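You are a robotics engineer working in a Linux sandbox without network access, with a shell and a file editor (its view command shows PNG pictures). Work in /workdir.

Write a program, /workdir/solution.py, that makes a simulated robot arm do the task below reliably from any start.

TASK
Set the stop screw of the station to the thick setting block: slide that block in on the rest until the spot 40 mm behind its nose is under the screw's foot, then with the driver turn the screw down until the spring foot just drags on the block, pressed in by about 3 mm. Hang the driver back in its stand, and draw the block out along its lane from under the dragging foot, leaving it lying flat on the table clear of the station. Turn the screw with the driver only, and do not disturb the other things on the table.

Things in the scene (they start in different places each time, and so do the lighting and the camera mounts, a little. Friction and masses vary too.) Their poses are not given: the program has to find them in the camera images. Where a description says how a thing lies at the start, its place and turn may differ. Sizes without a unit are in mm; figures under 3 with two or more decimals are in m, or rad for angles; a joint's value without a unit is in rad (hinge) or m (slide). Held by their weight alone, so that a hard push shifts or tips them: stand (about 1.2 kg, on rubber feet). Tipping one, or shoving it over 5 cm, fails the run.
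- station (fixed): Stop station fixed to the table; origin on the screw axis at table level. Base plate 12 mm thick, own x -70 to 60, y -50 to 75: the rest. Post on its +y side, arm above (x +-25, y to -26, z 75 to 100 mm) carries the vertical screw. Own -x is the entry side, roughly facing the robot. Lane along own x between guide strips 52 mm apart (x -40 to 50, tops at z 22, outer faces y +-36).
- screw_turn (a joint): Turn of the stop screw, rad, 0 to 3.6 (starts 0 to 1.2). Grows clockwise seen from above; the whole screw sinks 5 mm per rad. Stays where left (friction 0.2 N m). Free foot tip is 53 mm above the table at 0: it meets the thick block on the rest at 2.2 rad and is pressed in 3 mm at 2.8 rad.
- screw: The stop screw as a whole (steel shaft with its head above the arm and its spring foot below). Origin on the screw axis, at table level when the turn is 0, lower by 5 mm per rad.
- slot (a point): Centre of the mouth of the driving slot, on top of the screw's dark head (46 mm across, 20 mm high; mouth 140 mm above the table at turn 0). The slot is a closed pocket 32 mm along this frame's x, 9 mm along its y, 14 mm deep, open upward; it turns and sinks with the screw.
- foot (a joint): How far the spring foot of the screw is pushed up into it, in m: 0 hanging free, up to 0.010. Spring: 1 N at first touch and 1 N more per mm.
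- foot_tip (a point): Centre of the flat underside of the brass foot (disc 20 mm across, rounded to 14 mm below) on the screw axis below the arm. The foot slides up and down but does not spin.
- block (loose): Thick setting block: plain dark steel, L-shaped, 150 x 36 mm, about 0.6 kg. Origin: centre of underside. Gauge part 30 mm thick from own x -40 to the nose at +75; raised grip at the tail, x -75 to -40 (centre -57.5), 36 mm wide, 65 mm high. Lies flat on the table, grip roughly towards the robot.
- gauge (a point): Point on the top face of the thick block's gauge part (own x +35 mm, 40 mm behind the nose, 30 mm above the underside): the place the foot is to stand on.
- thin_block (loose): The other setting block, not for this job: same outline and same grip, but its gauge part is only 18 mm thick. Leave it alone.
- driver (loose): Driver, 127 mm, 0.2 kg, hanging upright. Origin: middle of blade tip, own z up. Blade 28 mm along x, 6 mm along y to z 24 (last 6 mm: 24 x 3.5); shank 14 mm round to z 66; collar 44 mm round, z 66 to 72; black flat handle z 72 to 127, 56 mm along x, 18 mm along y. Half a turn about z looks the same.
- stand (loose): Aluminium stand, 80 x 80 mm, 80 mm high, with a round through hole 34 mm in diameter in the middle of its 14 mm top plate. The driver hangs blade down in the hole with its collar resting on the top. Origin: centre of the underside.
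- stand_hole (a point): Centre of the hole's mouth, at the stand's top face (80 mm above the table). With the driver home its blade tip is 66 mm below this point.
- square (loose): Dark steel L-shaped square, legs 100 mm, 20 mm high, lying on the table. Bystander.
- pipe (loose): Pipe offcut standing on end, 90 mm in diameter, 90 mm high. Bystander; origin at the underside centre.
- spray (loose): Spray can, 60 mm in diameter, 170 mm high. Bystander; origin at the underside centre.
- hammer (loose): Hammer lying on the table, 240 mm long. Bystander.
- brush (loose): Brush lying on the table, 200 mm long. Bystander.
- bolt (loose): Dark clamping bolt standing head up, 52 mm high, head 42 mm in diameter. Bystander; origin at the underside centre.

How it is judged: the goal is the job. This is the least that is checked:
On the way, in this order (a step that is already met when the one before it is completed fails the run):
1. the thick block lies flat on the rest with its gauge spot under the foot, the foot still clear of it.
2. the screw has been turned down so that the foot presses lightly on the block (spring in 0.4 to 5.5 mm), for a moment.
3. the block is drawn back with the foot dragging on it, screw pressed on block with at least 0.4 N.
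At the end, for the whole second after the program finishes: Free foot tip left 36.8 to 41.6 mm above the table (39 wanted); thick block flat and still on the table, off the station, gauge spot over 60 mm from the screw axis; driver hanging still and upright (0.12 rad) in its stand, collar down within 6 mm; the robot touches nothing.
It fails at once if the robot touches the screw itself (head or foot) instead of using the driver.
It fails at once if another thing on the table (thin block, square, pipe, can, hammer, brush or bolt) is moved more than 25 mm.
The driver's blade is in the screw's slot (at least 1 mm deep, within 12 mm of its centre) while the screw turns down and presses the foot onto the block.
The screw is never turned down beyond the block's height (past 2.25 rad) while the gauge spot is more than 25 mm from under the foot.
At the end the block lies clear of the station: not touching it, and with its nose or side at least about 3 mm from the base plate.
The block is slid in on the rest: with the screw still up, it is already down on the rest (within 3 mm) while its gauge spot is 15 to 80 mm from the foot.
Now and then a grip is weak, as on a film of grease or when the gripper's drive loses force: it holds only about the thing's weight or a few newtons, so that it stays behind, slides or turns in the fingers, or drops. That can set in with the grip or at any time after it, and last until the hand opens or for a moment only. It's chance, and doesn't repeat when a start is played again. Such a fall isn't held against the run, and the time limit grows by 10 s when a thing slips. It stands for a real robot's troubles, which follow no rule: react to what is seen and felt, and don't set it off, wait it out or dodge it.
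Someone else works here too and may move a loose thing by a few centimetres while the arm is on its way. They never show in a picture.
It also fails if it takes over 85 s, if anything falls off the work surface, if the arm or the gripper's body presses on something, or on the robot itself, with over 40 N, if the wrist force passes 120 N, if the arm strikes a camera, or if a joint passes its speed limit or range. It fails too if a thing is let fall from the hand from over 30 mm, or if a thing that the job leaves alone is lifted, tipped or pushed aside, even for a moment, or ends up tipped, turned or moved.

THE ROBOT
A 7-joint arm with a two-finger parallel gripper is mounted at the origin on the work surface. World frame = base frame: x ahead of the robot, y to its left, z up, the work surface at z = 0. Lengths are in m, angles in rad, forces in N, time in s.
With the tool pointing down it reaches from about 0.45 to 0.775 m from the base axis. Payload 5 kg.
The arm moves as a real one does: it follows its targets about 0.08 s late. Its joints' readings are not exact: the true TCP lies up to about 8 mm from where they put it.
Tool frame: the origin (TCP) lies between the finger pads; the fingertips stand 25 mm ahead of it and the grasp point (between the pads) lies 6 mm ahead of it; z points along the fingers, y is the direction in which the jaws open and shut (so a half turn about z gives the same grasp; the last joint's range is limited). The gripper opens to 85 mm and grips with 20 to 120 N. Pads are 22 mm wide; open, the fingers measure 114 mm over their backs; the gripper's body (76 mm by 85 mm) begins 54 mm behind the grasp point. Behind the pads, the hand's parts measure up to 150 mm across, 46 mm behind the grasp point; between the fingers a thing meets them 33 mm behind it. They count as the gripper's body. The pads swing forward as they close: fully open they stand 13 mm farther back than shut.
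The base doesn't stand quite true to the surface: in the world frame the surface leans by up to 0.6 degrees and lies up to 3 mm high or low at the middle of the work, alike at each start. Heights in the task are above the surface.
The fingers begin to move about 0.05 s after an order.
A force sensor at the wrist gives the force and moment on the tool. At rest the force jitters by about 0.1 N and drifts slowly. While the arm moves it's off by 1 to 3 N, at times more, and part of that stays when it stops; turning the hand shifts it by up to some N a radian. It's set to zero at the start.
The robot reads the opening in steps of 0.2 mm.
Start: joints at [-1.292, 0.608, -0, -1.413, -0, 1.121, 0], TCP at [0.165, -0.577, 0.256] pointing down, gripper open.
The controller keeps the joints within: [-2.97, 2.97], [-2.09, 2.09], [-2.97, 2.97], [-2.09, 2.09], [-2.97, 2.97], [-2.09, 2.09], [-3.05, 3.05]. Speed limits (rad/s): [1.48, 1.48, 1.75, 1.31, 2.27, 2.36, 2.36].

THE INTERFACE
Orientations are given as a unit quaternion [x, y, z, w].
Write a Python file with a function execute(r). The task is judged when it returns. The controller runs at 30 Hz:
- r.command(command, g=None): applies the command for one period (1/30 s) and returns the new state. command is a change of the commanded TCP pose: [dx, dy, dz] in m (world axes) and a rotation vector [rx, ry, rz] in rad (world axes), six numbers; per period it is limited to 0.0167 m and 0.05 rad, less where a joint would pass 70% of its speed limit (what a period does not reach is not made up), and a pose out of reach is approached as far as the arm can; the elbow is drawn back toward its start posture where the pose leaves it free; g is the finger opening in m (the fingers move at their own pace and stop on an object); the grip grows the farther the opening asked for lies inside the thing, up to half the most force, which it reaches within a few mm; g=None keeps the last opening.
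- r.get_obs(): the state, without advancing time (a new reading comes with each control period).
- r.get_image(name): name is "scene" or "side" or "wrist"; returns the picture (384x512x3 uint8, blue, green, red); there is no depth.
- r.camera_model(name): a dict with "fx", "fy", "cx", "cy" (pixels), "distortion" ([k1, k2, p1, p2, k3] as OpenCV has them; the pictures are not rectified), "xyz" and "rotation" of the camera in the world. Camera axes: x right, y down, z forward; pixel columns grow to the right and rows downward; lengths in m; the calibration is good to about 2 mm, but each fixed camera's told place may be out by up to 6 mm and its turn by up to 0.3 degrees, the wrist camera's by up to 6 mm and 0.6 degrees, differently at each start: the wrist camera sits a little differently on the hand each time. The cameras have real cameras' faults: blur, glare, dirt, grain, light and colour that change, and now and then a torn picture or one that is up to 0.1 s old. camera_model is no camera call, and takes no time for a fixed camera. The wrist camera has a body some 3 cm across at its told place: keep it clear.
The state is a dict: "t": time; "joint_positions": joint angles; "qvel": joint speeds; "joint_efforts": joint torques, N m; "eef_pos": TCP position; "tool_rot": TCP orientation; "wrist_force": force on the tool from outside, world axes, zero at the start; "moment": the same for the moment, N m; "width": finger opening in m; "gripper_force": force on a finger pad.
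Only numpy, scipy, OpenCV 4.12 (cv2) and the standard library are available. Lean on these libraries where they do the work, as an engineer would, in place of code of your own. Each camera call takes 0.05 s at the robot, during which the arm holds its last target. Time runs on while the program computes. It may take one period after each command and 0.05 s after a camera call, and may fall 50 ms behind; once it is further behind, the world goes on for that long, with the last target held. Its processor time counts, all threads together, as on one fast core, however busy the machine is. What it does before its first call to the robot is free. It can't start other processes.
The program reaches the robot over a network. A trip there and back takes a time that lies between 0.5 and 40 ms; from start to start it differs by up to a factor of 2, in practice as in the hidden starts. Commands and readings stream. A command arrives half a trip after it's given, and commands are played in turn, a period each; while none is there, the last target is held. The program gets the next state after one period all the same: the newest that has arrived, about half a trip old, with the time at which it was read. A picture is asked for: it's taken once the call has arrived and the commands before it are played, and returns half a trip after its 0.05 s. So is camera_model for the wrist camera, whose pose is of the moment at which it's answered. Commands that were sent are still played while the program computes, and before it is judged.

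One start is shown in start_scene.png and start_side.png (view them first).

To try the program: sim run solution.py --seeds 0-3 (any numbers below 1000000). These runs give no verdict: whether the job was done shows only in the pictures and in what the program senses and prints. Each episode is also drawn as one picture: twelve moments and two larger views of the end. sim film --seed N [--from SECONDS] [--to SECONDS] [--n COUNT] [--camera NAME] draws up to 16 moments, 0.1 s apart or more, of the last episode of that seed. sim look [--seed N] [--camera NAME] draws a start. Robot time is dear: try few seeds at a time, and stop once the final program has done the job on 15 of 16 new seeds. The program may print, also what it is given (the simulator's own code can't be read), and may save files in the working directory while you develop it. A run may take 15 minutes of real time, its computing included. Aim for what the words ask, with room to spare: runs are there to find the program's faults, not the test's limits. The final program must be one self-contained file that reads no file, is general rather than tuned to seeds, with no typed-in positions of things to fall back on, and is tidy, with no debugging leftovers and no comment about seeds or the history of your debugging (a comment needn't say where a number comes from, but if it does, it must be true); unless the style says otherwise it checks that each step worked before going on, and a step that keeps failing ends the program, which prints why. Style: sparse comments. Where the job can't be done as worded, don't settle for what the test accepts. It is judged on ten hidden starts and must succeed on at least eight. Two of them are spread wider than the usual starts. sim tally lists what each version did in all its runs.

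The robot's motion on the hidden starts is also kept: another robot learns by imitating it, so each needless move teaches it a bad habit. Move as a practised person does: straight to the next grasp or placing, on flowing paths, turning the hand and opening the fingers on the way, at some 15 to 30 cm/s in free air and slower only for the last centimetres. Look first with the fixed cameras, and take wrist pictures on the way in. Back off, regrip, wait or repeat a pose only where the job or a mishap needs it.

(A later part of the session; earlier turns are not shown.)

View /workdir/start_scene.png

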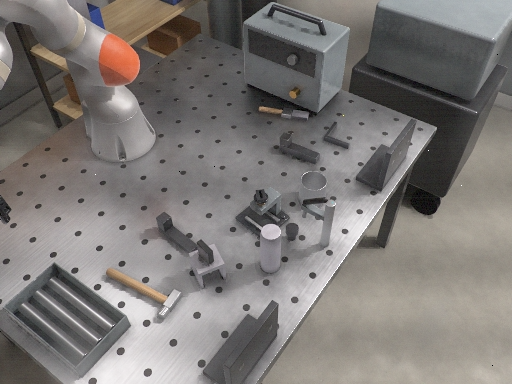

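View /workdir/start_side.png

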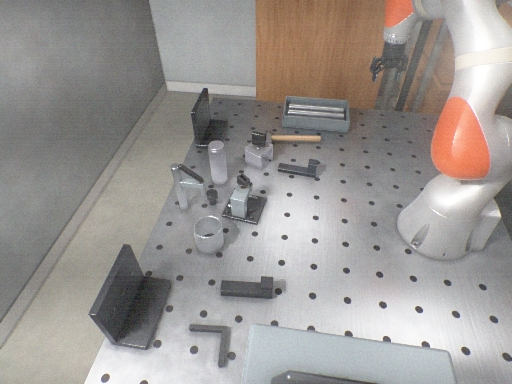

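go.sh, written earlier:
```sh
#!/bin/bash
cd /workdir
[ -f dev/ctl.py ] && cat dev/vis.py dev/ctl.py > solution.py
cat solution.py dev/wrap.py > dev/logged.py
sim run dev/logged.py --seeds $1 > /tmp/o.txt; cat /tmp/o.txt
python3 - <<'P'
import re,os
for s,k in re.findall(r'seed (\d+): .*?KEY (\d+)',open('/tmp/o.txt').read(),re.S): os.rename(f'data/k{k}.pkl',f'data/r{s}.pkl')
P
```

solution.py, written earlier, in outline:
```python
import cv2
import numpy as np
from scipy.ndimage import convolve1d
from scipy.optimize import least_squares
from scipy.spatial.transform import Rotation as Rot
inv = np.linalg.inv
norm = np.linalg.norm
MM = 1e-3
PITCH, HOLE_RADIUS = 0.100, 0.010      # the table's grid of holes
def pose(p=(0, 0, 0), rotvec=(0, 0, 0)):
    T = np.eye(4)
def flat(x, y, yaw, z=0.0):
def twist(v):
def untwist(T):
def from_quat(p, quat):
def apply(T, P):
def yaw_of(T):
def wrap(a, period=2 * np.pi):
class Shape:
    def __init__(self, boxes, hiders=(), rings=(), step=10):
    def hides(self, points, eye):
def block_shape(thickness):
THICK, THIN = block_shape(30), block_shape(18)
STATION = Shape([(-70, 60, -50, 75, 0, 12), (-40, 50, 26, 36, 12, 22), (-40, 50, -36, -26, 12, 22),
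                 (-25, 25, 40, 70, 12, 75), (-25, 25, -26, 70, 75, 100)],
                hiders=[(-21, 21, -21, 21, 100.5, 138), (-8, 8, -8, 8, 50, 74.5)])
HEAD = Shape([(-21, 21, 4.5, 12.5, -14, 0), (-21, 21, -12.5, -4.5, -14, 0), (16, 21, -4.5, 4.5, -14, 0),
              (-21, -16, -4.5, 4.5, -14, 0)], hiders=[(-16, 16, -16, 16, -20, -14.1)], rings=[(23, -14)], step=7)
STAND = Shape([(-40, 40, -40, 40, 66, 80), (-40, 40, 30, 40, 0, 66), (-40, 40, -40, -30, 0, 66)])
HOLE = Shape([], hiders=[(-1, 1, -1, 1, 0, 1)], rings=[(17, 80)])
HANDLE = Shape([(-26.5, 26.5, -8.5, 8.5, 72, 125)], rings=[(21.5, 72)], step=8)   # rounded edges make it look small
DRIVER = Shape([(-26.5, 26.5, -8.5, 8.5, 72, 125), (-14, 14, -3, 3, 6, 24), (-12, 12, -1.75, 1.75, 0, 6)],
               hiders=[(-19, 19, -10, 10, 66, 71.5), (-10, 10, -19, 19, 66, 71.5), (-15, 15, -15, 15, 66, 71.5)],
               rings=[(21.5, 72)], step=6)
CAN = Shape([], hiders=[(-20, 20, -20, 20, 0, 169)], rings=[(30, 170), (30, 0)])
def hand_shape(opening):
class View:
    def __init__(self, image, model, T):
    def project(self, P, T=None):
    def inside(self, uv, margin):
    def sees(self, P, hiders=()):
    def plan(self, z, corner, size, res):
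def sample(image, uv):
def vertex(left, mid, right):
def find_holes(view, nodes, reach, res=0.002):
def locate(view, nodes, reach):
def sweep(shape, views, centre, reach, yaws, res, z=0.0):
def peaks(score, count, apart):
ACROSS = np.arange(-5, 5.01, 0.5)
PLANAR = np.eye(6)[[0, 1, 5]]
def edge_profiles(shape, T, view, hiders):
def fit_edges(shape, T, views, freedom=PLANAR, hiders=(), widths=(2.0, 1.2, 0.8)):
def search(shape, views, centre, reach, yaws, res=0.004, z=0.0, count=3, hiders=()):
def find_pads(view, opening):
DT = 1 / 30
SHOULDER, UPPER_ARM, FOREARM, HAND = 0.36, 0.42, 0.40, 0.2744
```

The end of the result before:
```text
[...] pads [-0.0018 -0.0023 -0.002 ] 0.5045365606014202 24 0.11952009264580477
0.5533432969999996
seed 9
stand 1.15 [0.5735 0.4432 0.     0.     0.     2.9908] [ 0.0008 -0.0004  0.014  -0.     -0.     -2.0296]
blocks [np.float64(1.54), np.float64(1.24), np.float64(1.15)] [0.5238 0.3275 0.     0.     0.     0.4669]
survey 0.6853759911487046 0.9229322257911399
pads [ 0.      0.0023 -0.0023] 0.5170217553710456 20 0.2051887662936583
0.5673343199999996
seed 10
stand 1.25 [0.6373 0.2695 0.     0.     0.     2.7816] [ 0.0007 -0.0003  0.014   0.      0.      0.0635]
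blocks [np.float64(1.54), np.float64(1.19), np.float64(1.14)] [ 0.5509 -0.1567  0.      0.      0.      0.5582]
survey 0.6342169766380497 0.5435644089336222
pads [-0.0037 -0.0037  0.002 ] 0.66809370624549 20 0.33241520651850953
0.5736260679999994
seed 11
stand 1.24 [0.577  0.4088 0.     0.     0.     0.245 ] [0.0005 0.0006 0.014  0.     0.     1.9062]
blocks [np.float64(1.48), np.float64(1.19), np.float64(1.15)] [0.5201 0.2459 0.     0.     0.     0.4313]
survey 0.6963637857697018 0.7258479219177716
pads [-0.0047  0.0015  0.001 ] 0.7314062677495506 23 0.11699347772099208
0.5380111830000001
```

```bash
cd /workdir; dev/go.sh 7
```

```text
seed 7: ran (9.8 s, 0.44 s of it while the program computed)
  peaks (forces smoothed over 0.04 s; joint_speed as a share of its limit): {'wrist_N': 22.22, 'joint_speed': 0.51}
  printed:
      0.0 == survey 0.0
      0.5 stand 1.29 [0.5273 0.3155 0.     0.     0.     0.4942] [-0.0002 -0.0004  0.014   0.      0.      1.7364]
      0.7 blocks [np.float64(1.41), np.float64(1.04), np.float64(1.02)] [ 0.4436 -0.335   0.      0.      0.      0.4727]
      0.7 survey 0.6462830004493743 0.9294112919283892
      0.7 == calibrate 0.0
      0.8 pads [-0.0003 -0.0018 -0.002 ] 0.630622542109837 19 0.16656172867534336
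      0.8 == insert_block 0.0
      3.0   pic 9 0.29 True [ 0.2 -0.2 -0.  -0.7 -0.6 -0.5]
      3.0 block 0.7 [-2.2 -0.2  0.   0.   0.   0.2]
      4.4 grip 0.035237 61.414668560028076
      6.5   pic 7 0.24 True [-0.7  0.4  0.1  1.6  2.3 -0.5]
      6.5 in hand 0.69 [ -0.6   0.5  -5.8   0.  -19.2  -0.4]
      7.4 landed True 5.072864903282737e-07
      8.5 Stopped: the block jams in the lane
    KEY 1224377
seed 7 drawn, picture: /workdir/pics/film_17_7.png
1 run
```

```bash
cd /workdir/dev; cat > lg.py <<'E'
import sys,pickle; sys.path.insert(0,'/workdir')
from solution import *
np.set_printoptions(suppress=True,precision=1,linewidth=170)
L=pickle.load(open(f'/workdir/data/r{sys.argv[1]}.pkl','rb')); a,b=map(float,sys.argv[2:4]); k=int(sys.argv[4]) if len(sys.argv)>4 else 1
p=np.array([0.16513,-0.57683,0.25633])
for i,(c,g,s) in enumerate(L['log']):
    p=p+c[:3]
    if a<=s['t']<=b and i%k==0:
        R=Rot.from_quat(s['tool_rot'])
        print('%.2f'%s['t'],s['eef_pos']*1000,'%.2f'%hand_place(from_quat(s['eef_pos'],s['tool_rot']),0)[3],'lag',(p-s['eef_pos'])*1000,'F',s['wrist_force'],'M',np.round(R.inv().apply(s['moment'])*100).astype(int),'w %.1f'%(s['width']*1000),'%.0f'%s['gripper_force'])
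E
cat > pics.py <<'E'
import sys,pickle,cv2,numpy as np
L=pickle.load(open(f'/workdir/data/r{sys.argv[1]}.pkl','rb')); a=float(sys.argv[2]) if len(sys.argv)>2 else 1.2
ims=[]
for n,im,o in L['pics']:
    if o['t']>a:
        im=(255*(im/255)**.7).astype(np.uint8); cv2.putText(im,'%.1f'%o['t'],(5,20),0,.7,(0,0,255),2); ims.append(im)
ims=ims[:16]
ims+=[ims[0]*0]*(-len(ims)%4)
cv2.imwrite('/workdir/pics/a.png',np.vstack([np.hstack(ims[i:i+4]) for i in range(0,len(ims),4)]))
E
python3 lg.py 7 2.5 9; python3 pics.py 7
```

View /workdir/pics/a.png

View /workdir/pics/film_17_7.png

```text
2.51 [ 397.  -371.2  134.6] 0.45 lag [ 2.9  2.5 -1.5] F [-0.8  1.5 -0.5] M [ 6  4 -4] w 70.0 0
2.54 [ 398.4 -369.9  133.8] 0.46 lag [ 1.7  1.3 -0.9] F [-1.2  1.4 -0.1] M [ 5  3 -3] w 70.0 0
2.58 [ 399.3 -369.1  133.3] 0.47 lag [ 0.8  0.6 -0.4] F [-2.1  1.  -0.2] M [ 6  1 -4] w 70.0 0
2.61 [ 399.7 -368.7  133.1] 0.47 lag [ 0.4  0.2 -0.2] F [-2.   0.6  0. ] M [ 5  0 -3] w 70.0 0
2.64 [ 400.  -368.5  133. ] 0.47 lag [ 0.2  0.  -0. ] F [-2.   0.7 -0.3] M [ 5 -1 -3] w 70.0 0
2.67 [ 400.  -368.5  132.9] 0.47 lag [ 0.1 -0.   0. ] F [-2.3  0.5  0.1] M [ 3 -3 -4] w 70.0 0
2.71 [ 400.1 -368.5  132.9] 0.47 lag [ 0. -0.  0.] F [-2.3  0.5  0.1] M [ 5 -3 -2] w 70.0 0
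2.74 [ 400.1 -368.5  132.9] 0.47 lag [ 0. -0.  0.] F [-2.   0.6  0.1] M [ 4 -3 -4] w 70.0 0
2.77 [ 400.1 -368.5  132.9] 0.47 lag [ 0. -0.  0.] F [-2.4  0.6  0.2] M [ 4 -4 -4] w 70.0 0
2.81 [ 400.1 -368.5  132.9] 0.47 lag [ 0. -0.  0.] F [-2.4  0.4 -0. ] M [ 3 -4 -4] w 70.0 0
2.84 [ 400.1 -368.5  132.9] 0.47 lag [-0. -0.  0.] F [-2.3  0.3  0.2] M [ 4 -4 -2] w 70.0 0
2.88 [ 400.1 -368.5  132.9] 0.47 lag [ 0. -0.  0.] F [-2.4  0.5  0. ] M [ 4 -4 -3] w 70.0 0
2.91 [ 400.1 -368.5  132.9] 0.47 lag [ 0. -0.  0.] F [-2.2  0.5  0.1] M [ 4 -4 -3] w 70.0 0
2.94 [ 400.1 -368.5  132.9] 0.47 lag [ 0. -0.  0.] F [-2.3  0.4  0. ] M [ 3 -4 -3] w 70.0 0
2.98 [ 400.1 -368.5  132.9] 0.47 lag [0. 0. 0.] F [-2.4  0.5  0.1] M [ 4 -2 -2] w 70.0 0
3.08 [ 400.1 -368.5  132.9] 0.47 lag [-0.  -0.  -0.1] F [-2.3  0.3 -0.1] M [ 4 -3 -4] w 70.0 0
3.11 [ 400.1 -368.5  132.9] 0.47 lag [-0.  -0.  -0.5] F [-2.2  0.3  0.3] M [ 3 -5 -3] w 70.0 0
3.14 [ 400.1 -368.5  132.8] 0.47 lag [-0.1  0.1 -1.4] F [-2.1  0.6  0.3] M [ 4 -4 -3] w 70.0 0
3.17 [ 400.1 -368.5  132.5] 0.47 lag [-0.2  0.1 -2.9] F [-1.8  0.5  0.8] M [ 4 -3 -3] w 70.0 0
3.21 [ 400.1 -368.5  131.7] 0.47 lag [-0.3  0.2 -4.9] F [-1.9  0.2  1.2] M [ 4 -4 -3] w 70.0 0
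3.24 [ 400.  -368.5  130.3] 0.47 lag [-0.5  0.4 -7.2] F [-2.   0.   1.6] M [ 4 -4 -3] w 70.0 0
3.27 [ 400.  -368.4  128.1] 0.47 lag [-0.6  0.4 -9.2] F [-1.7 -0.3  1.5] M [ 4 -3 -2] w 70.0 0
3.31 [ 399.8 -368.3  125.1] 0.47 lag [ -0.7   0.5 -10.8] F [-2.1  0.1  1.4] M [ 3 -4 -4] w 70.0 0
3.34 [ 399.6 -368.1  121.3] 0.47 lag [ -0.7   0.5 -11.7] F [-2.1  0.4  0.9] M [ 3 -5 -3] w 70.0 0
3.38 [ 399.4 -368.   117.1] 0.47 lag [ -0.6   0.4 -12.2] F [-2.1  0.1  1.4] M [ 4 -4 -3] w 70.0 0
3.41 [ 399.1 -367.8  112.7] 0.47 lag [ -0.5   0.3 -12.4] F [-2.8  0.4  1. ] M [ 3 -5 -3] w 70.0 0
3.44 [ 399.  -367.8  108.2] 0.47 lag [ -0.4   0.3 -12.5] F [-2.5  0.7  1.1] M [ 5 -5 -4] w 70.0 0
3.48 [ 398.8 -367.6  103.5] 0.47 lag [ -0.3   0.2 -12.6] F [-2.5  0.6 -0.2] M [ 4 -5 -4] w 70.0 0
3.51 [ 398.7 -367.5   98.9] 0.47 lag [ -0.2   0.1 -12.6] F [-2.4  0.3  0.3] M [ 6 -4 -3] w 70.0 0
3.54 [ 398.6 -367.5   94.2] 0.47 lag [ -0.1   0.1 -12.4] F [-2.2  1.   0.3] M [ 4 -4 -3] w 70.0 0
3.58 [ 398.5 -367.4   89.5] 0.47 lag [  0.    0.1 -12. ] F [-2.7  1.3 -0.4] M [ 5 -5 -2] w 70.0 0
3.61 [ 398.5 -367.4   85. ] 0.47 lag [  0.    0.  -11.3] F [-2.6  0.4 -0.7] M [ 5 -5 -3] w 70.0 0
3.64 [ 398.5 -367.4   80.6] 0.47 lag [  0.   -0.  -10.2] F [-2.2  1.  -1. ] M [ 4 -5 -3] w 70.0 0
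3.67 [ 398.5 -367.3   76.6] 0.47 lag [ 0.1 -0.  -9. ] F [-2.3  0.3 -0.8] M [ 4 -5 -4] w 70.0 0
3.71 [ 398.5 -367.3   73. ] 0.47 lag [ 0.1 -0.1 -7.8] F [-1.7  0.  -0.7] M [ 4 -6 -3] w 70.0 0
3.74 [ 398.5 -367.3   70. ] 0.47 lag [ 0.  -0.  -6.7] F [-2.5  0.6 -0.4] M [ 4 -6 -4] w 70.0 0
3.77 [ 398.5 -367.3   67.2] 0.47 lag [ 0.1 -0.1 -5.7] F [-2.1  0.3 -0.9] M [ 4 -4 -1] w 70.0 0
3.81 [ 398.5 -367.3   64.9] 0.47 lag [ 0.  -0.1 -4.7] F [-2.3  0.3 -0.3] M [ 3 -5 -2] w 70.0 0
3.84 [ 398.4 -367.3   62.9] 0.47 lag [ 0.1 -0.1 -3.7] F [-2.3  0.2 -0.4] M [ 5 -5 -3] w 70.0 0
3.88 [ 398.5 -367.3   61.4] 0.47 lag [ 0.1 -0.1 -2.8] F [-2.3  0.4 -0.5] M [ 4 -6 -5] w 70.0 0
3.91 [ 398.4 -367.3   60.1] 0.47 lag [ 0.1 -0.1 -1.8] F [-2.5 -0.  -0.3] M [ 3 -5 -4] w 70.0 0
3.94 [ 398.5 -367.3   59.2] 0.47 lag [ 0.1 -0.1 -1. ] F [-2.2  0.4 -0.3] M [ 4 -5 -3] w 70.0 0
3.98 [ 398.4 -367.3   58.7] 0.47 lag [ 0.1 -0.1 -0.5] F [-2.1  0.3 -0.4] M [ 4 -4 -2] w 70.0 0
4.01 [ 398.5 -367.3   58.4] 0.47 lag [ 0.  -0.1 -0.2] F [-2.3  0.4 -0.3] M [ 3 -5 -4] w 70.0 0
4.04 [ 398.4 -367.3   58.2] 0.47 lag [ 0.1 -0.1 -0.1] F [-2.2  0.6 -0.2] M [ 4 -4 -3] w 70.0 0
4.08 [ 398.5 -367.3   58.2] 0.47 lag [ 0. -0. -0.] F [-2.2  0.3  0.1] M [ 4 -3 -5] w 66.5 0
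4.11 [ 398.5 -367.3   58.2] 0.47 lag [ 0. -0.  0.] F [-2.2  0.5 -0.2] M [ 5 -4 -3] w 61.8 0
4.14 [ 398.5 -367.3   58.2] 0.47 lag [ 0. -0.  0.] F [-2.1  0.6  0.1] M [ 4 -3 -2] w 56.9 0
4.17 [ 398.5 -367.3   58.2] 0.47 lag [ 0. -0.  0.] F [-2.2  0.5  0.2] M [ 5 -4 -3] w 51.9 0
4.21 [ 398.5 -367.3   58.2] 0.47 lag [ 0. -0.  0.] F [-2.2  0.5 -0.1] M [ 5 -5 -3] w 46.9 0
4.24 [ 398.5 -367.3   58.2] 0.47 lag [ 0. -0.  0.] F [-2.3  0.2  0. ] M [ 4 -4 -2] w 41.9 0
4.28 [ 398.5 -367.4   58.2] 0.47 lag [ 0. -0.  0.] F [-1.9  0.5  0.1] M [ 4 -4 -3] w 36.9 0
4.31 [ 398.7 -367.5   58.4] 0.47 lag [-0.2  0.2 -0.2] F [-1.4 -0.5 12.4] M [-5 -5  3] w 35.2 63
4.34 [ 398.7 -367.5   58.4] 0.47 lag [-0.2  0.2 -0.2] F [-2.1 -0.1  5.9] M [ 0 -6 -2] w 35.2 61
4.38 [ 398.7 -367.5   58.4] 0.47 lag [-0.1  0.2 -0.2] F [-2.1 -0.2  7.5] M [  1 -11  -3] w 35.2 61
4.41 [ 398.6 -367.5   58.4] 0.47 lag [-0.1  0.2 -0.2] F [-2.2 -0.2  7.2] M [ 3 -8 -2] w 35.2 61
4.44 [ 398.7 -367.5   58.4] 0.47 lag [-0.1  0.2 -0.2] F [-2.  -0.3  6.9] M [ 3 -8 -1] w 35.2 61
4.47 [ 398.7 -367.5   58.4] 0.47 lag [-0.2  0.2 -0. ] F [-1.9 -0.3  6.3] M [-2 -6 -2] w 35.2 61
4.51 [ 398.7 -367.5   58.4] 0.47 lag [-0.2  0.1  0.4] F [-1.2 -0.7  2.5] M [-17   1  -2] w 35.2 61
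4.54 [ 398.6 -367.4   58.4] 0.47 lag [-0.1  0.1  1.2] F [-2.4  0.2 -3.2] M [-1 -4 -1] w 35.2 60
4.58 [ 398.5 -367.4   58.7] 0.47 lag [ 0.  -0.   2.3] F [-2.1  0.7 -4.2] M [  2 -12  -2] w 35.2 60
4.61 [ 398.4 -367.3   59.2] 0.47 lag [ 0.1 -0.1  3.8] F [-2.8  0.8 -5.7] M [  6 -29  -4] w 35.2 60
4.64 [ 398.3 -367.2   60.3] 0.47 lag [ 0.2 -0.2  5.4] F [-2.7  0.6 -5.9] M [  6 -27  -3] w 35.2 60
4.67 [ 398.2 -367.2   61.9] 0.47 lag [ 0.2 -0.1  7.1] F [-2.5  0.4 -5.8] M [  3 -28  -2] w 35.2 60
4.71 [ 398.2 -367.2   64.1] 0.47 lag [0.2 0.1 8.7] F [-2.   0.1 -5.5] M [  2 -26  -2] w 35.2 60
4.74 [ 398.2 -367.1   67. ] 0.47 lag [ 0.3  0.9 10. ] F [-2.3  0.1 -6. ] M [  2 -28  -3] w 35.2 60
4.78 [ 398.2 -366.9   70.4] 0.47 lag [ 0.5  2.2 10.6] F [-2.5  0.1 -5.5] M [  1 -30  -2] w 35.2 60
4.81 [ 398.2 -366.3   74.1] 0.47 lag [ 0.7  4.2 10.6] F [-2.7 -0.2 -4.6] M [ -3 -31  -2] w 35.2 60
4.84 [ 398.4 -365.2   78. ] 0.47 lag [1.  7.  9.9] F [-2.8 -1.5 -4.6] M [ -7 -32  -3] w 35.2 60
4.88 [ 398.6 -363.2   81.8] 0.46 lag [ 1.3 10.2  8.6] F [-3.  -2.1 -4. ] M [-11 -36  -2] w 35.2 60
4.91 [ 399.  -360.    85.2] 0.46 lag [ 1.5 13.6  6.9] F [-2.8 -2.6 -3.6] M [-15 -37  -2] w 35.2 60
4.94 [ 399.5 -355.8   88.1] 0.45 lag [ 1.9 16.9  5.2] F [-3.  -2.4 -3. ] M [-15 -37  -2] w 35.2 60
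4.97 [ 400.1 -350.2   90.3] 0.44 lag [ 2.1 19.7  3.7] F [-2.1 -1.9 -2.6] M [-13 -35  -2] w 35.2 60
5.01 [ 400.8 -343.5   92. ] 0.43 lag [ 2.3 22.   2.3] F [-2.7 -1.5 -2.9] M [-10 -33  -2] w 35.2 60
5.04 [ 401.7 -335.7   93. ] 0.42 lag [ 2.4 23.4  1.3] F [-2.1 -0.6 -3.6] M [ -9 -30  -1] w 35.2 60
5.08 [ 402.5 -327.3   93.7] 0.40 lag [ 2.5 24.3  0.7] F [-2.2  0.2 -3.2] M [ -5 -28  -3] w 35.2 60
5.11 [ 403.5 -318.4   94. ] 0.38 lag [ 2.5 24.7  0.4] F [-1.8 -0.  -4.3] M [  0 -26  -3] w 35.2 60
5.14 [ 404.5 -309.3   94.2] 0.37 lag [ 2.5 24.9  0.3] F [-2.  -0.3 -4.7] M [  1 -25  -4] w 35.2 60
5.17 [ 405.4 -300.    94.3] 0.35 lag [ 2.5 24.9  0.2] F [-1.4 -1.1 -4.8] M [  2 -26  -3] w 35.2 60
5.21 [ 406.3 -290.7   94.3] 0.34 lag [ 2.5 25.   0.2] F [-1.5 -0.1 -4.8] M [  4 -25  -3] w 35.2 60
5.24 [ 407.3 -281.3   94.4] 0.32 lag [ 2.4 25.   0.2] F [-1.6  0.6 -4.3] M [  3 -24  -2] w 35.2 60
5.28 [ 408.2 -272.    94.4] 0.30 lag [ 2.4 25.   0.2] F [-1.9 -0.2 -4.7] M [  3 -25  -2] w 35.2 60
5.31 [ 409.1 -262.7   94.4] 0.29 lag [ 2.5 24.9  0.2] F [-2.4 -0.5 -5.1] M [  2 -25  -3] w 35.2 60
5.34 [ 410.1 -253.4   94.4] 0.27 lag [ 2.5 25.   0.2] F [-1.7 -0.7 -5.2] M [  4 -24  -3] w 35.2 60
5.38 [ 411.1 -244.    94.4] 0.25 lag [ 2.4 25.   0.2] F [-1.7 -0.5 -4.8] M [  3 -24  -3] w 35.2 60
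5.41 [ 412.  -234.7   94.5] 0.24 lag [ 2.5 25.   0.2] F [-1.6  0.2 -4.5] M [  2 -26  -2] w 35.2 60
5.44 [ 412.9 -225.4   94.5] 0.22 lag [ 2.4 24.9  0.2] F [-1.8  0.7 -4.7] M [  4 -25  -2] w 35.2 60
5.47 [ 413.8 -216.1   94.5] 0.20 lag [ 2.5 25.   0.2] F [-1.7  1.1 -4.4] M [  4 -24  -3] w 35.2 60
5.51 [ 414.8 -206.7   94.6] 0.19 lag [ 2.5 25.   0.2] F [-2.   1.1 -3.2] M [  4 -25  -3] w 35.2 60
5.54 [ 415.7 -197.4   94.6] 0.17 lag [ 2.5 25.   0.2] F [-2.1  0.8 -4.6] M [  3 -25  -2] w 35.2 60
5.58 [ 416.7 -188.1   94.6] 0.15 lag [ 2.4 25.   0.2] F [-1.7  0.8 -5.2] M [  3 -25  -3] w 35.2 60
5.61 [ 417.6 -178.8   94.6] 0.14 lag [ 2.4 25.   0.2] F [-1.5  0.6 -5.8] M [  3 -25  -2] w 35.2 60
5.64 [ 418.5 -169.4   94.7] 0.12 lag [ 2.4 25.   0.2] F [-1.3  0.5 -5.1] M [  3 -25  -2] w 35.2 60
5.67 [ 419.4 -160.1   94.7] 0.10 lag [ 2.5 25.   0.2] F [-1.7  0.  -5. ] M [  4 -24  -2] w 35.2 60
5.71 [ 420.4 -150.7   94.7] 0.09 lag [ 2.5 25.   0.2] F [-1.7  0.1 -5. ] M [  4 -25  -3] w 35.2 60
5.74 [ 421.3 -141.4   94.7] 0.07 lag [ 2.5 25.   0.2] F [-2.2  0.5 -4.5] M [  2 -25  -3] w 35.2 60
5.78 [ 422.2 -132.1   94.8] 0.05 lag [ 2.5 25.   0.2] F [-2.7  0.7 -4.2] M [  2 -24  -1] w 35.2 60
5.81 [ 423.1 -122.7   94.8] 0.04 lag [ 2.5 25.1  0.2] F [-2.3  0.1 -4.3] M [  4 -25  -2] w 35.2 60
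5.84 [ 424.1 -113.4   94.8] 0.02 lag [ 2.5 25.   0.2] F [-2.4 -0.2 -3.5] M [  3 -25  -2] w 35.2 60
5.88 [ 425.  -104.1   94.9] 0.00 lag [ 2.4 24.9  0.2] F [-1.7  0.9 -3.6] M [  3 -25  -3] w 35.2 60
5.91 [425.9 -94.8  94.9] -0.01 lag [ 2.4 24.4  0.2] F [-2.   0.7 -4.7] M [  5 -24  -3] w 35.2 60
5.94 [426.8 -85.6  94.9] -0.03 lag [ 2.3 23.4  0.2] F [-2.3  0.6 -5.4] M [  5 -24  -2] w 35.2 60
5.97 [427.7 -76.7  95. ] -0.05 lag [ 2.1 21.7  0.2] F [-2.   0.9 -4.5] M [ 10 -24  -3] w 35.2 60
6.01 [428.5 -68.2  95. ] -0.06 lag [ 1.9 19.3  0.2] F [-1.2  2.1 -3.9] M [ 14 -24  -3] w 35.2 60
6.04 [429.3 -60.5  95. ] -0.07 lag [ 1.5 16.4  0.1] F [-1.   3.  -4.6] M [ 20 -23  -2] w 35.2 60
6.08 [429.9 -53.8  95. ] -0.08 lag [ 1.3 13.1  0.1] F [-1.3  2.7 -4.9] M [ 22 -24  -2] w 35.2 60
6.11 [430.4 -48.2  95.1] -0.09 lag [1.  9.8 0.1] F [-1.2  2.8 -4.6] M [ 22 -24  -3] w 35.2 60
6.14 [430.7 -43.9  95. ] -0.10 lag [0.7 6.8 0.1] F [-2.   3.1 -4.5] M [ 23 -25  -2] w 35.2 60
6.17 [431.  -40.7  95. ] -0.11 lag [0.5 4.2 0.1] F [-1.4  3.3 -4.7] M [ 21 -25  -2] w 35.2 60
6.21 [431.2 -38.6  95. ] -0.11 lag [0.3 2.3 0.1] F [-1.5  2.8 -4.5] M [ 18 -25  -3] w 35.2 60
6.24 [431.3 -37.3  95. ] -0.11 lag [0.2 1.1 0.1] F [-1.6  2.2 -4.3] M [ 13 -25  -3] w 35.2 60
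6.28 [431.3 -36.6  95. ] -0.12 lag [0.2 0.5 0.1] F [-1.5  1.7 -4.1] M [  8 -25  -2] w 35.2 60
6.31 [431.3 -36.3  95. ] -0.12 lag [0.1 0.1 0.1] F [-1.6  1.  -4.4] M [  6 -25  -2] w 35.2 60
6.34 [431.3 -36.1  95. ] -0.12 lag [ 0.2 -0.   0.1] F [-1.5  1.  -4.2] M [  5 -26  -2] w 35.2 60
6.38 [431.3 -36.1  95. ] -0.12 lag [ 0.2 -0.1  0.1] F [-1.7  0.6 -4.5] M [  2 -24  -1] w 35.2 60
6.41 [431.3 -36.1  95. ] -0.12 lag [ 0.2 -0.   0.1] F [-1.7  0.5 -4.5] M [  2 -25  -2] w 35.2 60
6.44 [431.3 -36.2  95. ] -0.12 lag [0.2 0.  0.1] F [-1.7  0.8 -4.3] M [  3 -26  -3] w 35.2 60
6.55 [431.3 -36.2  95. ] -0.12 lag [0.2 0.  0. ] F [-1.4  0.6 -4.1] M [  2 -25  -2] w 35.2 60
6.58 [431.2 -36.1  95. ] -0.12 lag [ 0.4 -0.1 -0.2] F [-1.6  0.9 -4.2] M [  3 -26  -2] w 35.2 60
6.62 [431.3 -36.1  94.9] -0.12 lag [ 0.6 -0.  -0.8] F [-1.7  0.5 -3.6] M [  3 -26  -1] w 35.2 60
6.65 [431.4 -36.1  94.7] -0.12 lag [ 1.  -0.  -1.7] F [-1.4  0.8 -3.5] M [  2 -27  -1] w 35.2 60
6.68 [431.7 -36.1  94.2] -0.12 lag [ 1.4  0.  -2.8] F [-1.8  0.7 -3.4] M [  1 -27  -2] w 35.2 60
6.72 [432.1 -36.1  93.3] -0.12 lag [ 1.9  0.  -3.6] F [-2.   0.6 -3.4] M [  2 -28  -2] w 35.2 60
6.75 [432.7 -36.1  92.1] -0.12 lag [ 2.1  0.1 -4.2] F [-2.1  0.3 -3.8] M [  1 -26  -3] w 35.2 60
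6.78 [433.4 -36.   90.6] -0.12 lag [ 2.3  0.1 -4.6] F [-1.7  0.4 -3.9] M [  3 -26  -1] w 35.2 60
6.82 [434.1 -36.   88.9] -0.12 lag [ 2.3  0.1 -4.7] F [-1.4  0.6 -3.8] M [  2 -25  -1] w 35.2 60
6.85 [434.9 -36.   87.1] -0.12 lag [ 2.3  0.  -4.8] F [-1.4  0.4 -4.2] M [  2 -25  -1] w 35.2 60
6.88 [435.7 -36.   85.3] -0.12 lag [ 2.4  0.1 -4.7] F [-1.5  0.4 -4.4] M [  2 -24  -1] w 35.2 60
6.92 [436.6 -35.9  83.5] -0.12 lag [ 2.3  0.1 -4.6] F [-1.4  0.7 -4.3] M [  2 -25  -2] w 35.2 60
6.95 [437.4 -35.9  81.8] -0.12 lag [ 2.   0.  -4.2] F [-1.8  0.8 -4.4] M [  1 -24  -1] w 35.2 60
6.98 [438.1 -35.9  80.1] -0.12 lag [ 1.7  0.  -3.7] F [-1.4  0.6 -4.1] M [  2 -23  -2] w 35.2 60
7.02 [438.7 -35.8  78.6] -0.12 lag [ 1.2  0.  -3. ] F [-1.3  1.  -4.7] M [  2 -24  -1] w 35.2 60
7.05 [439.2 -35.8  77.3] -0.12 lag [ 0.8  0.  -2.3] F [-1.5  0.9 -4.7] M [  3 -22  -2] w 35.2 60
7.08 [439.5 -35.8  76.3] -0.12 lag [ 0.5 -0.  -1.8] F [-1.4  0.6 -4.7] M [  3 -24  -2] w 35.2 60
7.12 [439.6 -35.8  75.5] -0.12 lag [ 0.4 -0.  -1.5] F [-1.3  0.6 -4.6] M [  2 -22  -1] w 35.2 60
7.15 [439.7 -35.8  74.8] -0.12 lag [ 0.3 -0.  -1.3] F [-1.8  0.5 -4.3] M [  1 -24  -1] w 35.2 60
7.18 [439.8 -35.8  74.3] -0.12 lag [ 0.2 -0.  -1.3] F [-1.2  0.5 -4.2] M [  2 -24  -3] w 35.2 60
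7.22 [439.8 -35.8  73.7] -0.12 lag [ 0.2 -0.  -1.3] F [-1.4  0.9 -4. ] M [  2 -26  -2] w 35.2 60
7.25 [439.8 -35.8  73.2] -0.12 lag [ 0.2 -0.  -1.2] F [-1.5  0.7 -4.2] M [  3 -26  -1] w 35.2 60
7.28 [439.8 -35.8  72.7] -0.12 lag [ 0.2 -0.  -1.2] F [-1.4  0.8 -4.1] M [  2 -24  -2] w 35.2 60
7.32 [439.8 -35.8  72.2] -0.12 lag [ 0.2 -0.  -1.2] F [-1.2  1.  -4.1] M [  2 -25  -2] w 35.2 60
7.35 [439.8 -35.8  71.7] -0.12 lag [ 0.2  0.  -1.2] F [-2.   1.1 -0.9] M [  1 -11  -2] w 35.2 60
7.38 [439.9 -35.8  71.3] -0.12 lag [ 0.1 -0.  -1.3] F [-2.9  1.2  3.3] M [-1  5 -1] w 35.2 61
7.42 [440.  -35.8  70.8] -0.12 lag [-0.  -0.   0.5] F [-3.9  0.8  7. ] M [-4 23  0] w 35.2 61
7.45 [440.  -35.8  70.7] -0.12 lag [-0.  -0.   0.6] F [-3.7  0.7  7.4] M [-4 39 -1] w 35.2 62
7.48 [440.1 -35.8  70.9] -0.12 lag [ 0.1 -0.   0.4] F [-1.1  0.9  4.5] M [ 3 59 -3] w 35.2 61
7.52 [440.2 -35.8  71.2] -0.12 lag [ 0.6 -0.1  0.1] F [-1.   1.3  2.8] M [ 7 46 -5] w 35.2 61
7.55 [440.4 -35.8  71.3] -0.12 lag [ 1.5 -0.2  0. ] F [-3.6  0.9  2.8] M [ 4 -3 -2] w 35.2 61
7.58 [440.7 -35.9  71.3] -0.12 lag [ 2.8 -0.3  0. ] F [-3.9  1.   3. ] M [-1 -5 -2] w 35.2 61
7.62 [441.4 -36.   71.3] -0.12 lag [ 4.1 -0.5  0. ] F [-4.   1.2  2.8] M [-2 -6 -1] w 35.2 61
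7.65 [442.7 -36.1  71.4] -0.12 lag [ 5.3 -0.6  0. ] F [-3.7  1.3  2.6] M [ 0 -6 -2] w 35.2 61
7.68 [444.4 -36.3  71.4] -0.12 lag [ 6.1 -0.7  0. ] F [-3.8  1.4  2.9] M [-1 -5 -2] w 35.2 61
7.72 [446.5 -36.6  71.4] -0.12 lag [ 6.7 -0.8  0. ] F [-3.5  1.1  2.9] M [-1 -3 -2] w 35.2 61
7.75 [448.9 -36.8  71.4] -0.12 lag [ 6.9 -0.8  0. ] F [-3.1  1.1  3.1] M [-1 -2 -2] w 35.2 61
7.78 [451.4 -37.1  71.4] -0.12 lag [ 7.1 -0.8  0. ] F [-2.9  1.   3.3] M [-1 -2 -2] w 35.2 61
7.82 [454.  -37.4  71.5] -0.12 lag [ 7.1 -0.8 -0. ] F [-2.9  1.5  3.9] M [-1 -2 -2] w 35.2 61
7.85 [456.7 -37.7  71.5] -0.12 lag [ 7.1 -0.8 -0. ] F [-3.   1.2  4.4] M [-1 -4 -3] w 35.2 61
7.88 [459.3 -38.   71.5] -0.12 lag [ 7.1 -0.8 -0. ] F [-3.7  1.3  5.6] M [-2 -5 -1] w 35.2 61
7.92 [462.  -38.3  71.5] -0.12 lag [ 7.1 -0.8 -0. ] F [-3.7  1.   6. ] M [-3 -6 -2] w 35.2 61
7.95 [464.6 -38.7  71.5] -0.12 lag [ 7.1 -0.8 -0. ] F [-4.   0.9  6.6] M [-3 -8 -2] w 35.2 61
7.98 [467.3 -39.   71.6] -0.12 lag [ 7.1 -0.8 -0.1] F [-4.   0.7  7.4] M [-2 -9 -2] w 35.2 61
8.02 [469.9 -39.3  71.6] -0.12 lag [ 7.1 -0.8 -0.1] F [-4.2  0.9  8.4] M [ -3 -12  -1] w 35.2 61
8.05 [472.6 -39.5  71.6] -0.12 lag [ 7.1 -0.8 -0.1] F [-4.4  1.1  9. ] M [ -2 -15  -2] w 35.2 62
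8.08 [475.3 -39.8  71.7] -0.12 lag [ 7.  -0.8 -0.1] F [-4.5  1.1  9.9] M [ -2 -17  -3] w 35.2 62
8.12 [477.9 -40.1  71.7] -0.12 lag [ 7.1 -0.8 -0.1] F [-4.9  1.3 10.3] M [ -3 -22  -2] w 35.2 62
8.15 [480.6 -40.4  71.7] -0.12 lag [ 7.  -0.8 -0.1] F [-5.3  1.3 11.4] M [ -1 -25  -3] w 35.2 62
8.18 [483.2 -40.7  71.7] -0.12 lag [ 7.  -0.8 -0.2] F [-5.1  1.  12.2] M [ -2 -30  -2] w 35.2 62
8.22 [485.9 -41.   71.8] -0.12 lag [ 7.  -0.8 -0.2] F [-5.1  1.  13.8] M [ -2 -35  -1] w 35.2 62
8.25 [488.5 -41.3  71.8] -0.12 lag [ 7.  -0.8 -0.2] F [-5.5  0.7 14.9] M [ -3 -41  -2] w 35.2 62
8.28 [491.2 -41.6  71.8] -0.12 lag [ 7.  -0.8 -0.2] F [-5.5  0.8 16.3] M [ -3 -47  -2] w 35.2 62
8.32 [493.8 -41.9  71.9] -0.12 lag [ 6.8 -0.8 -0.2] F [-6.5  1.1 17.4] M [ -2 -53  -1] w 35.2 63
8.35 [496.5 -42.2  71.9] -0.12 lag [ 6.5 -0.7 -0.3] F [-5.4  0.8 18.2] M [ -4 -59   0] w 35.2 63
8.38 [499.  -42.5  71.9] -0.12 lag [ 5.8 -0.7 -0.3] F [-5.9  1.2 19.8] M [ -2 -65   0] w 35.2 63
8.42 [501.3 -42.8  72. ] -0.12 lag [ 4.8 -0.5 -0.3] F [-6.1  1.7 20.9] M [ -2 -71  -1] w 35.2 63
8.45 [503.4 -43.   72. ] -0.12 lag [ 3.5 -0.4 -0.4] F [-5.8  1.3 21.9] M [ -3 -75  -1] w 35.2 63
8.48 [505.  -43.2  72. ] -0.12 lag [-1.6  0.1  0. ] F [-5.2  1.1 22.5] M [ -3 -77   0] w 35.2 63
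```

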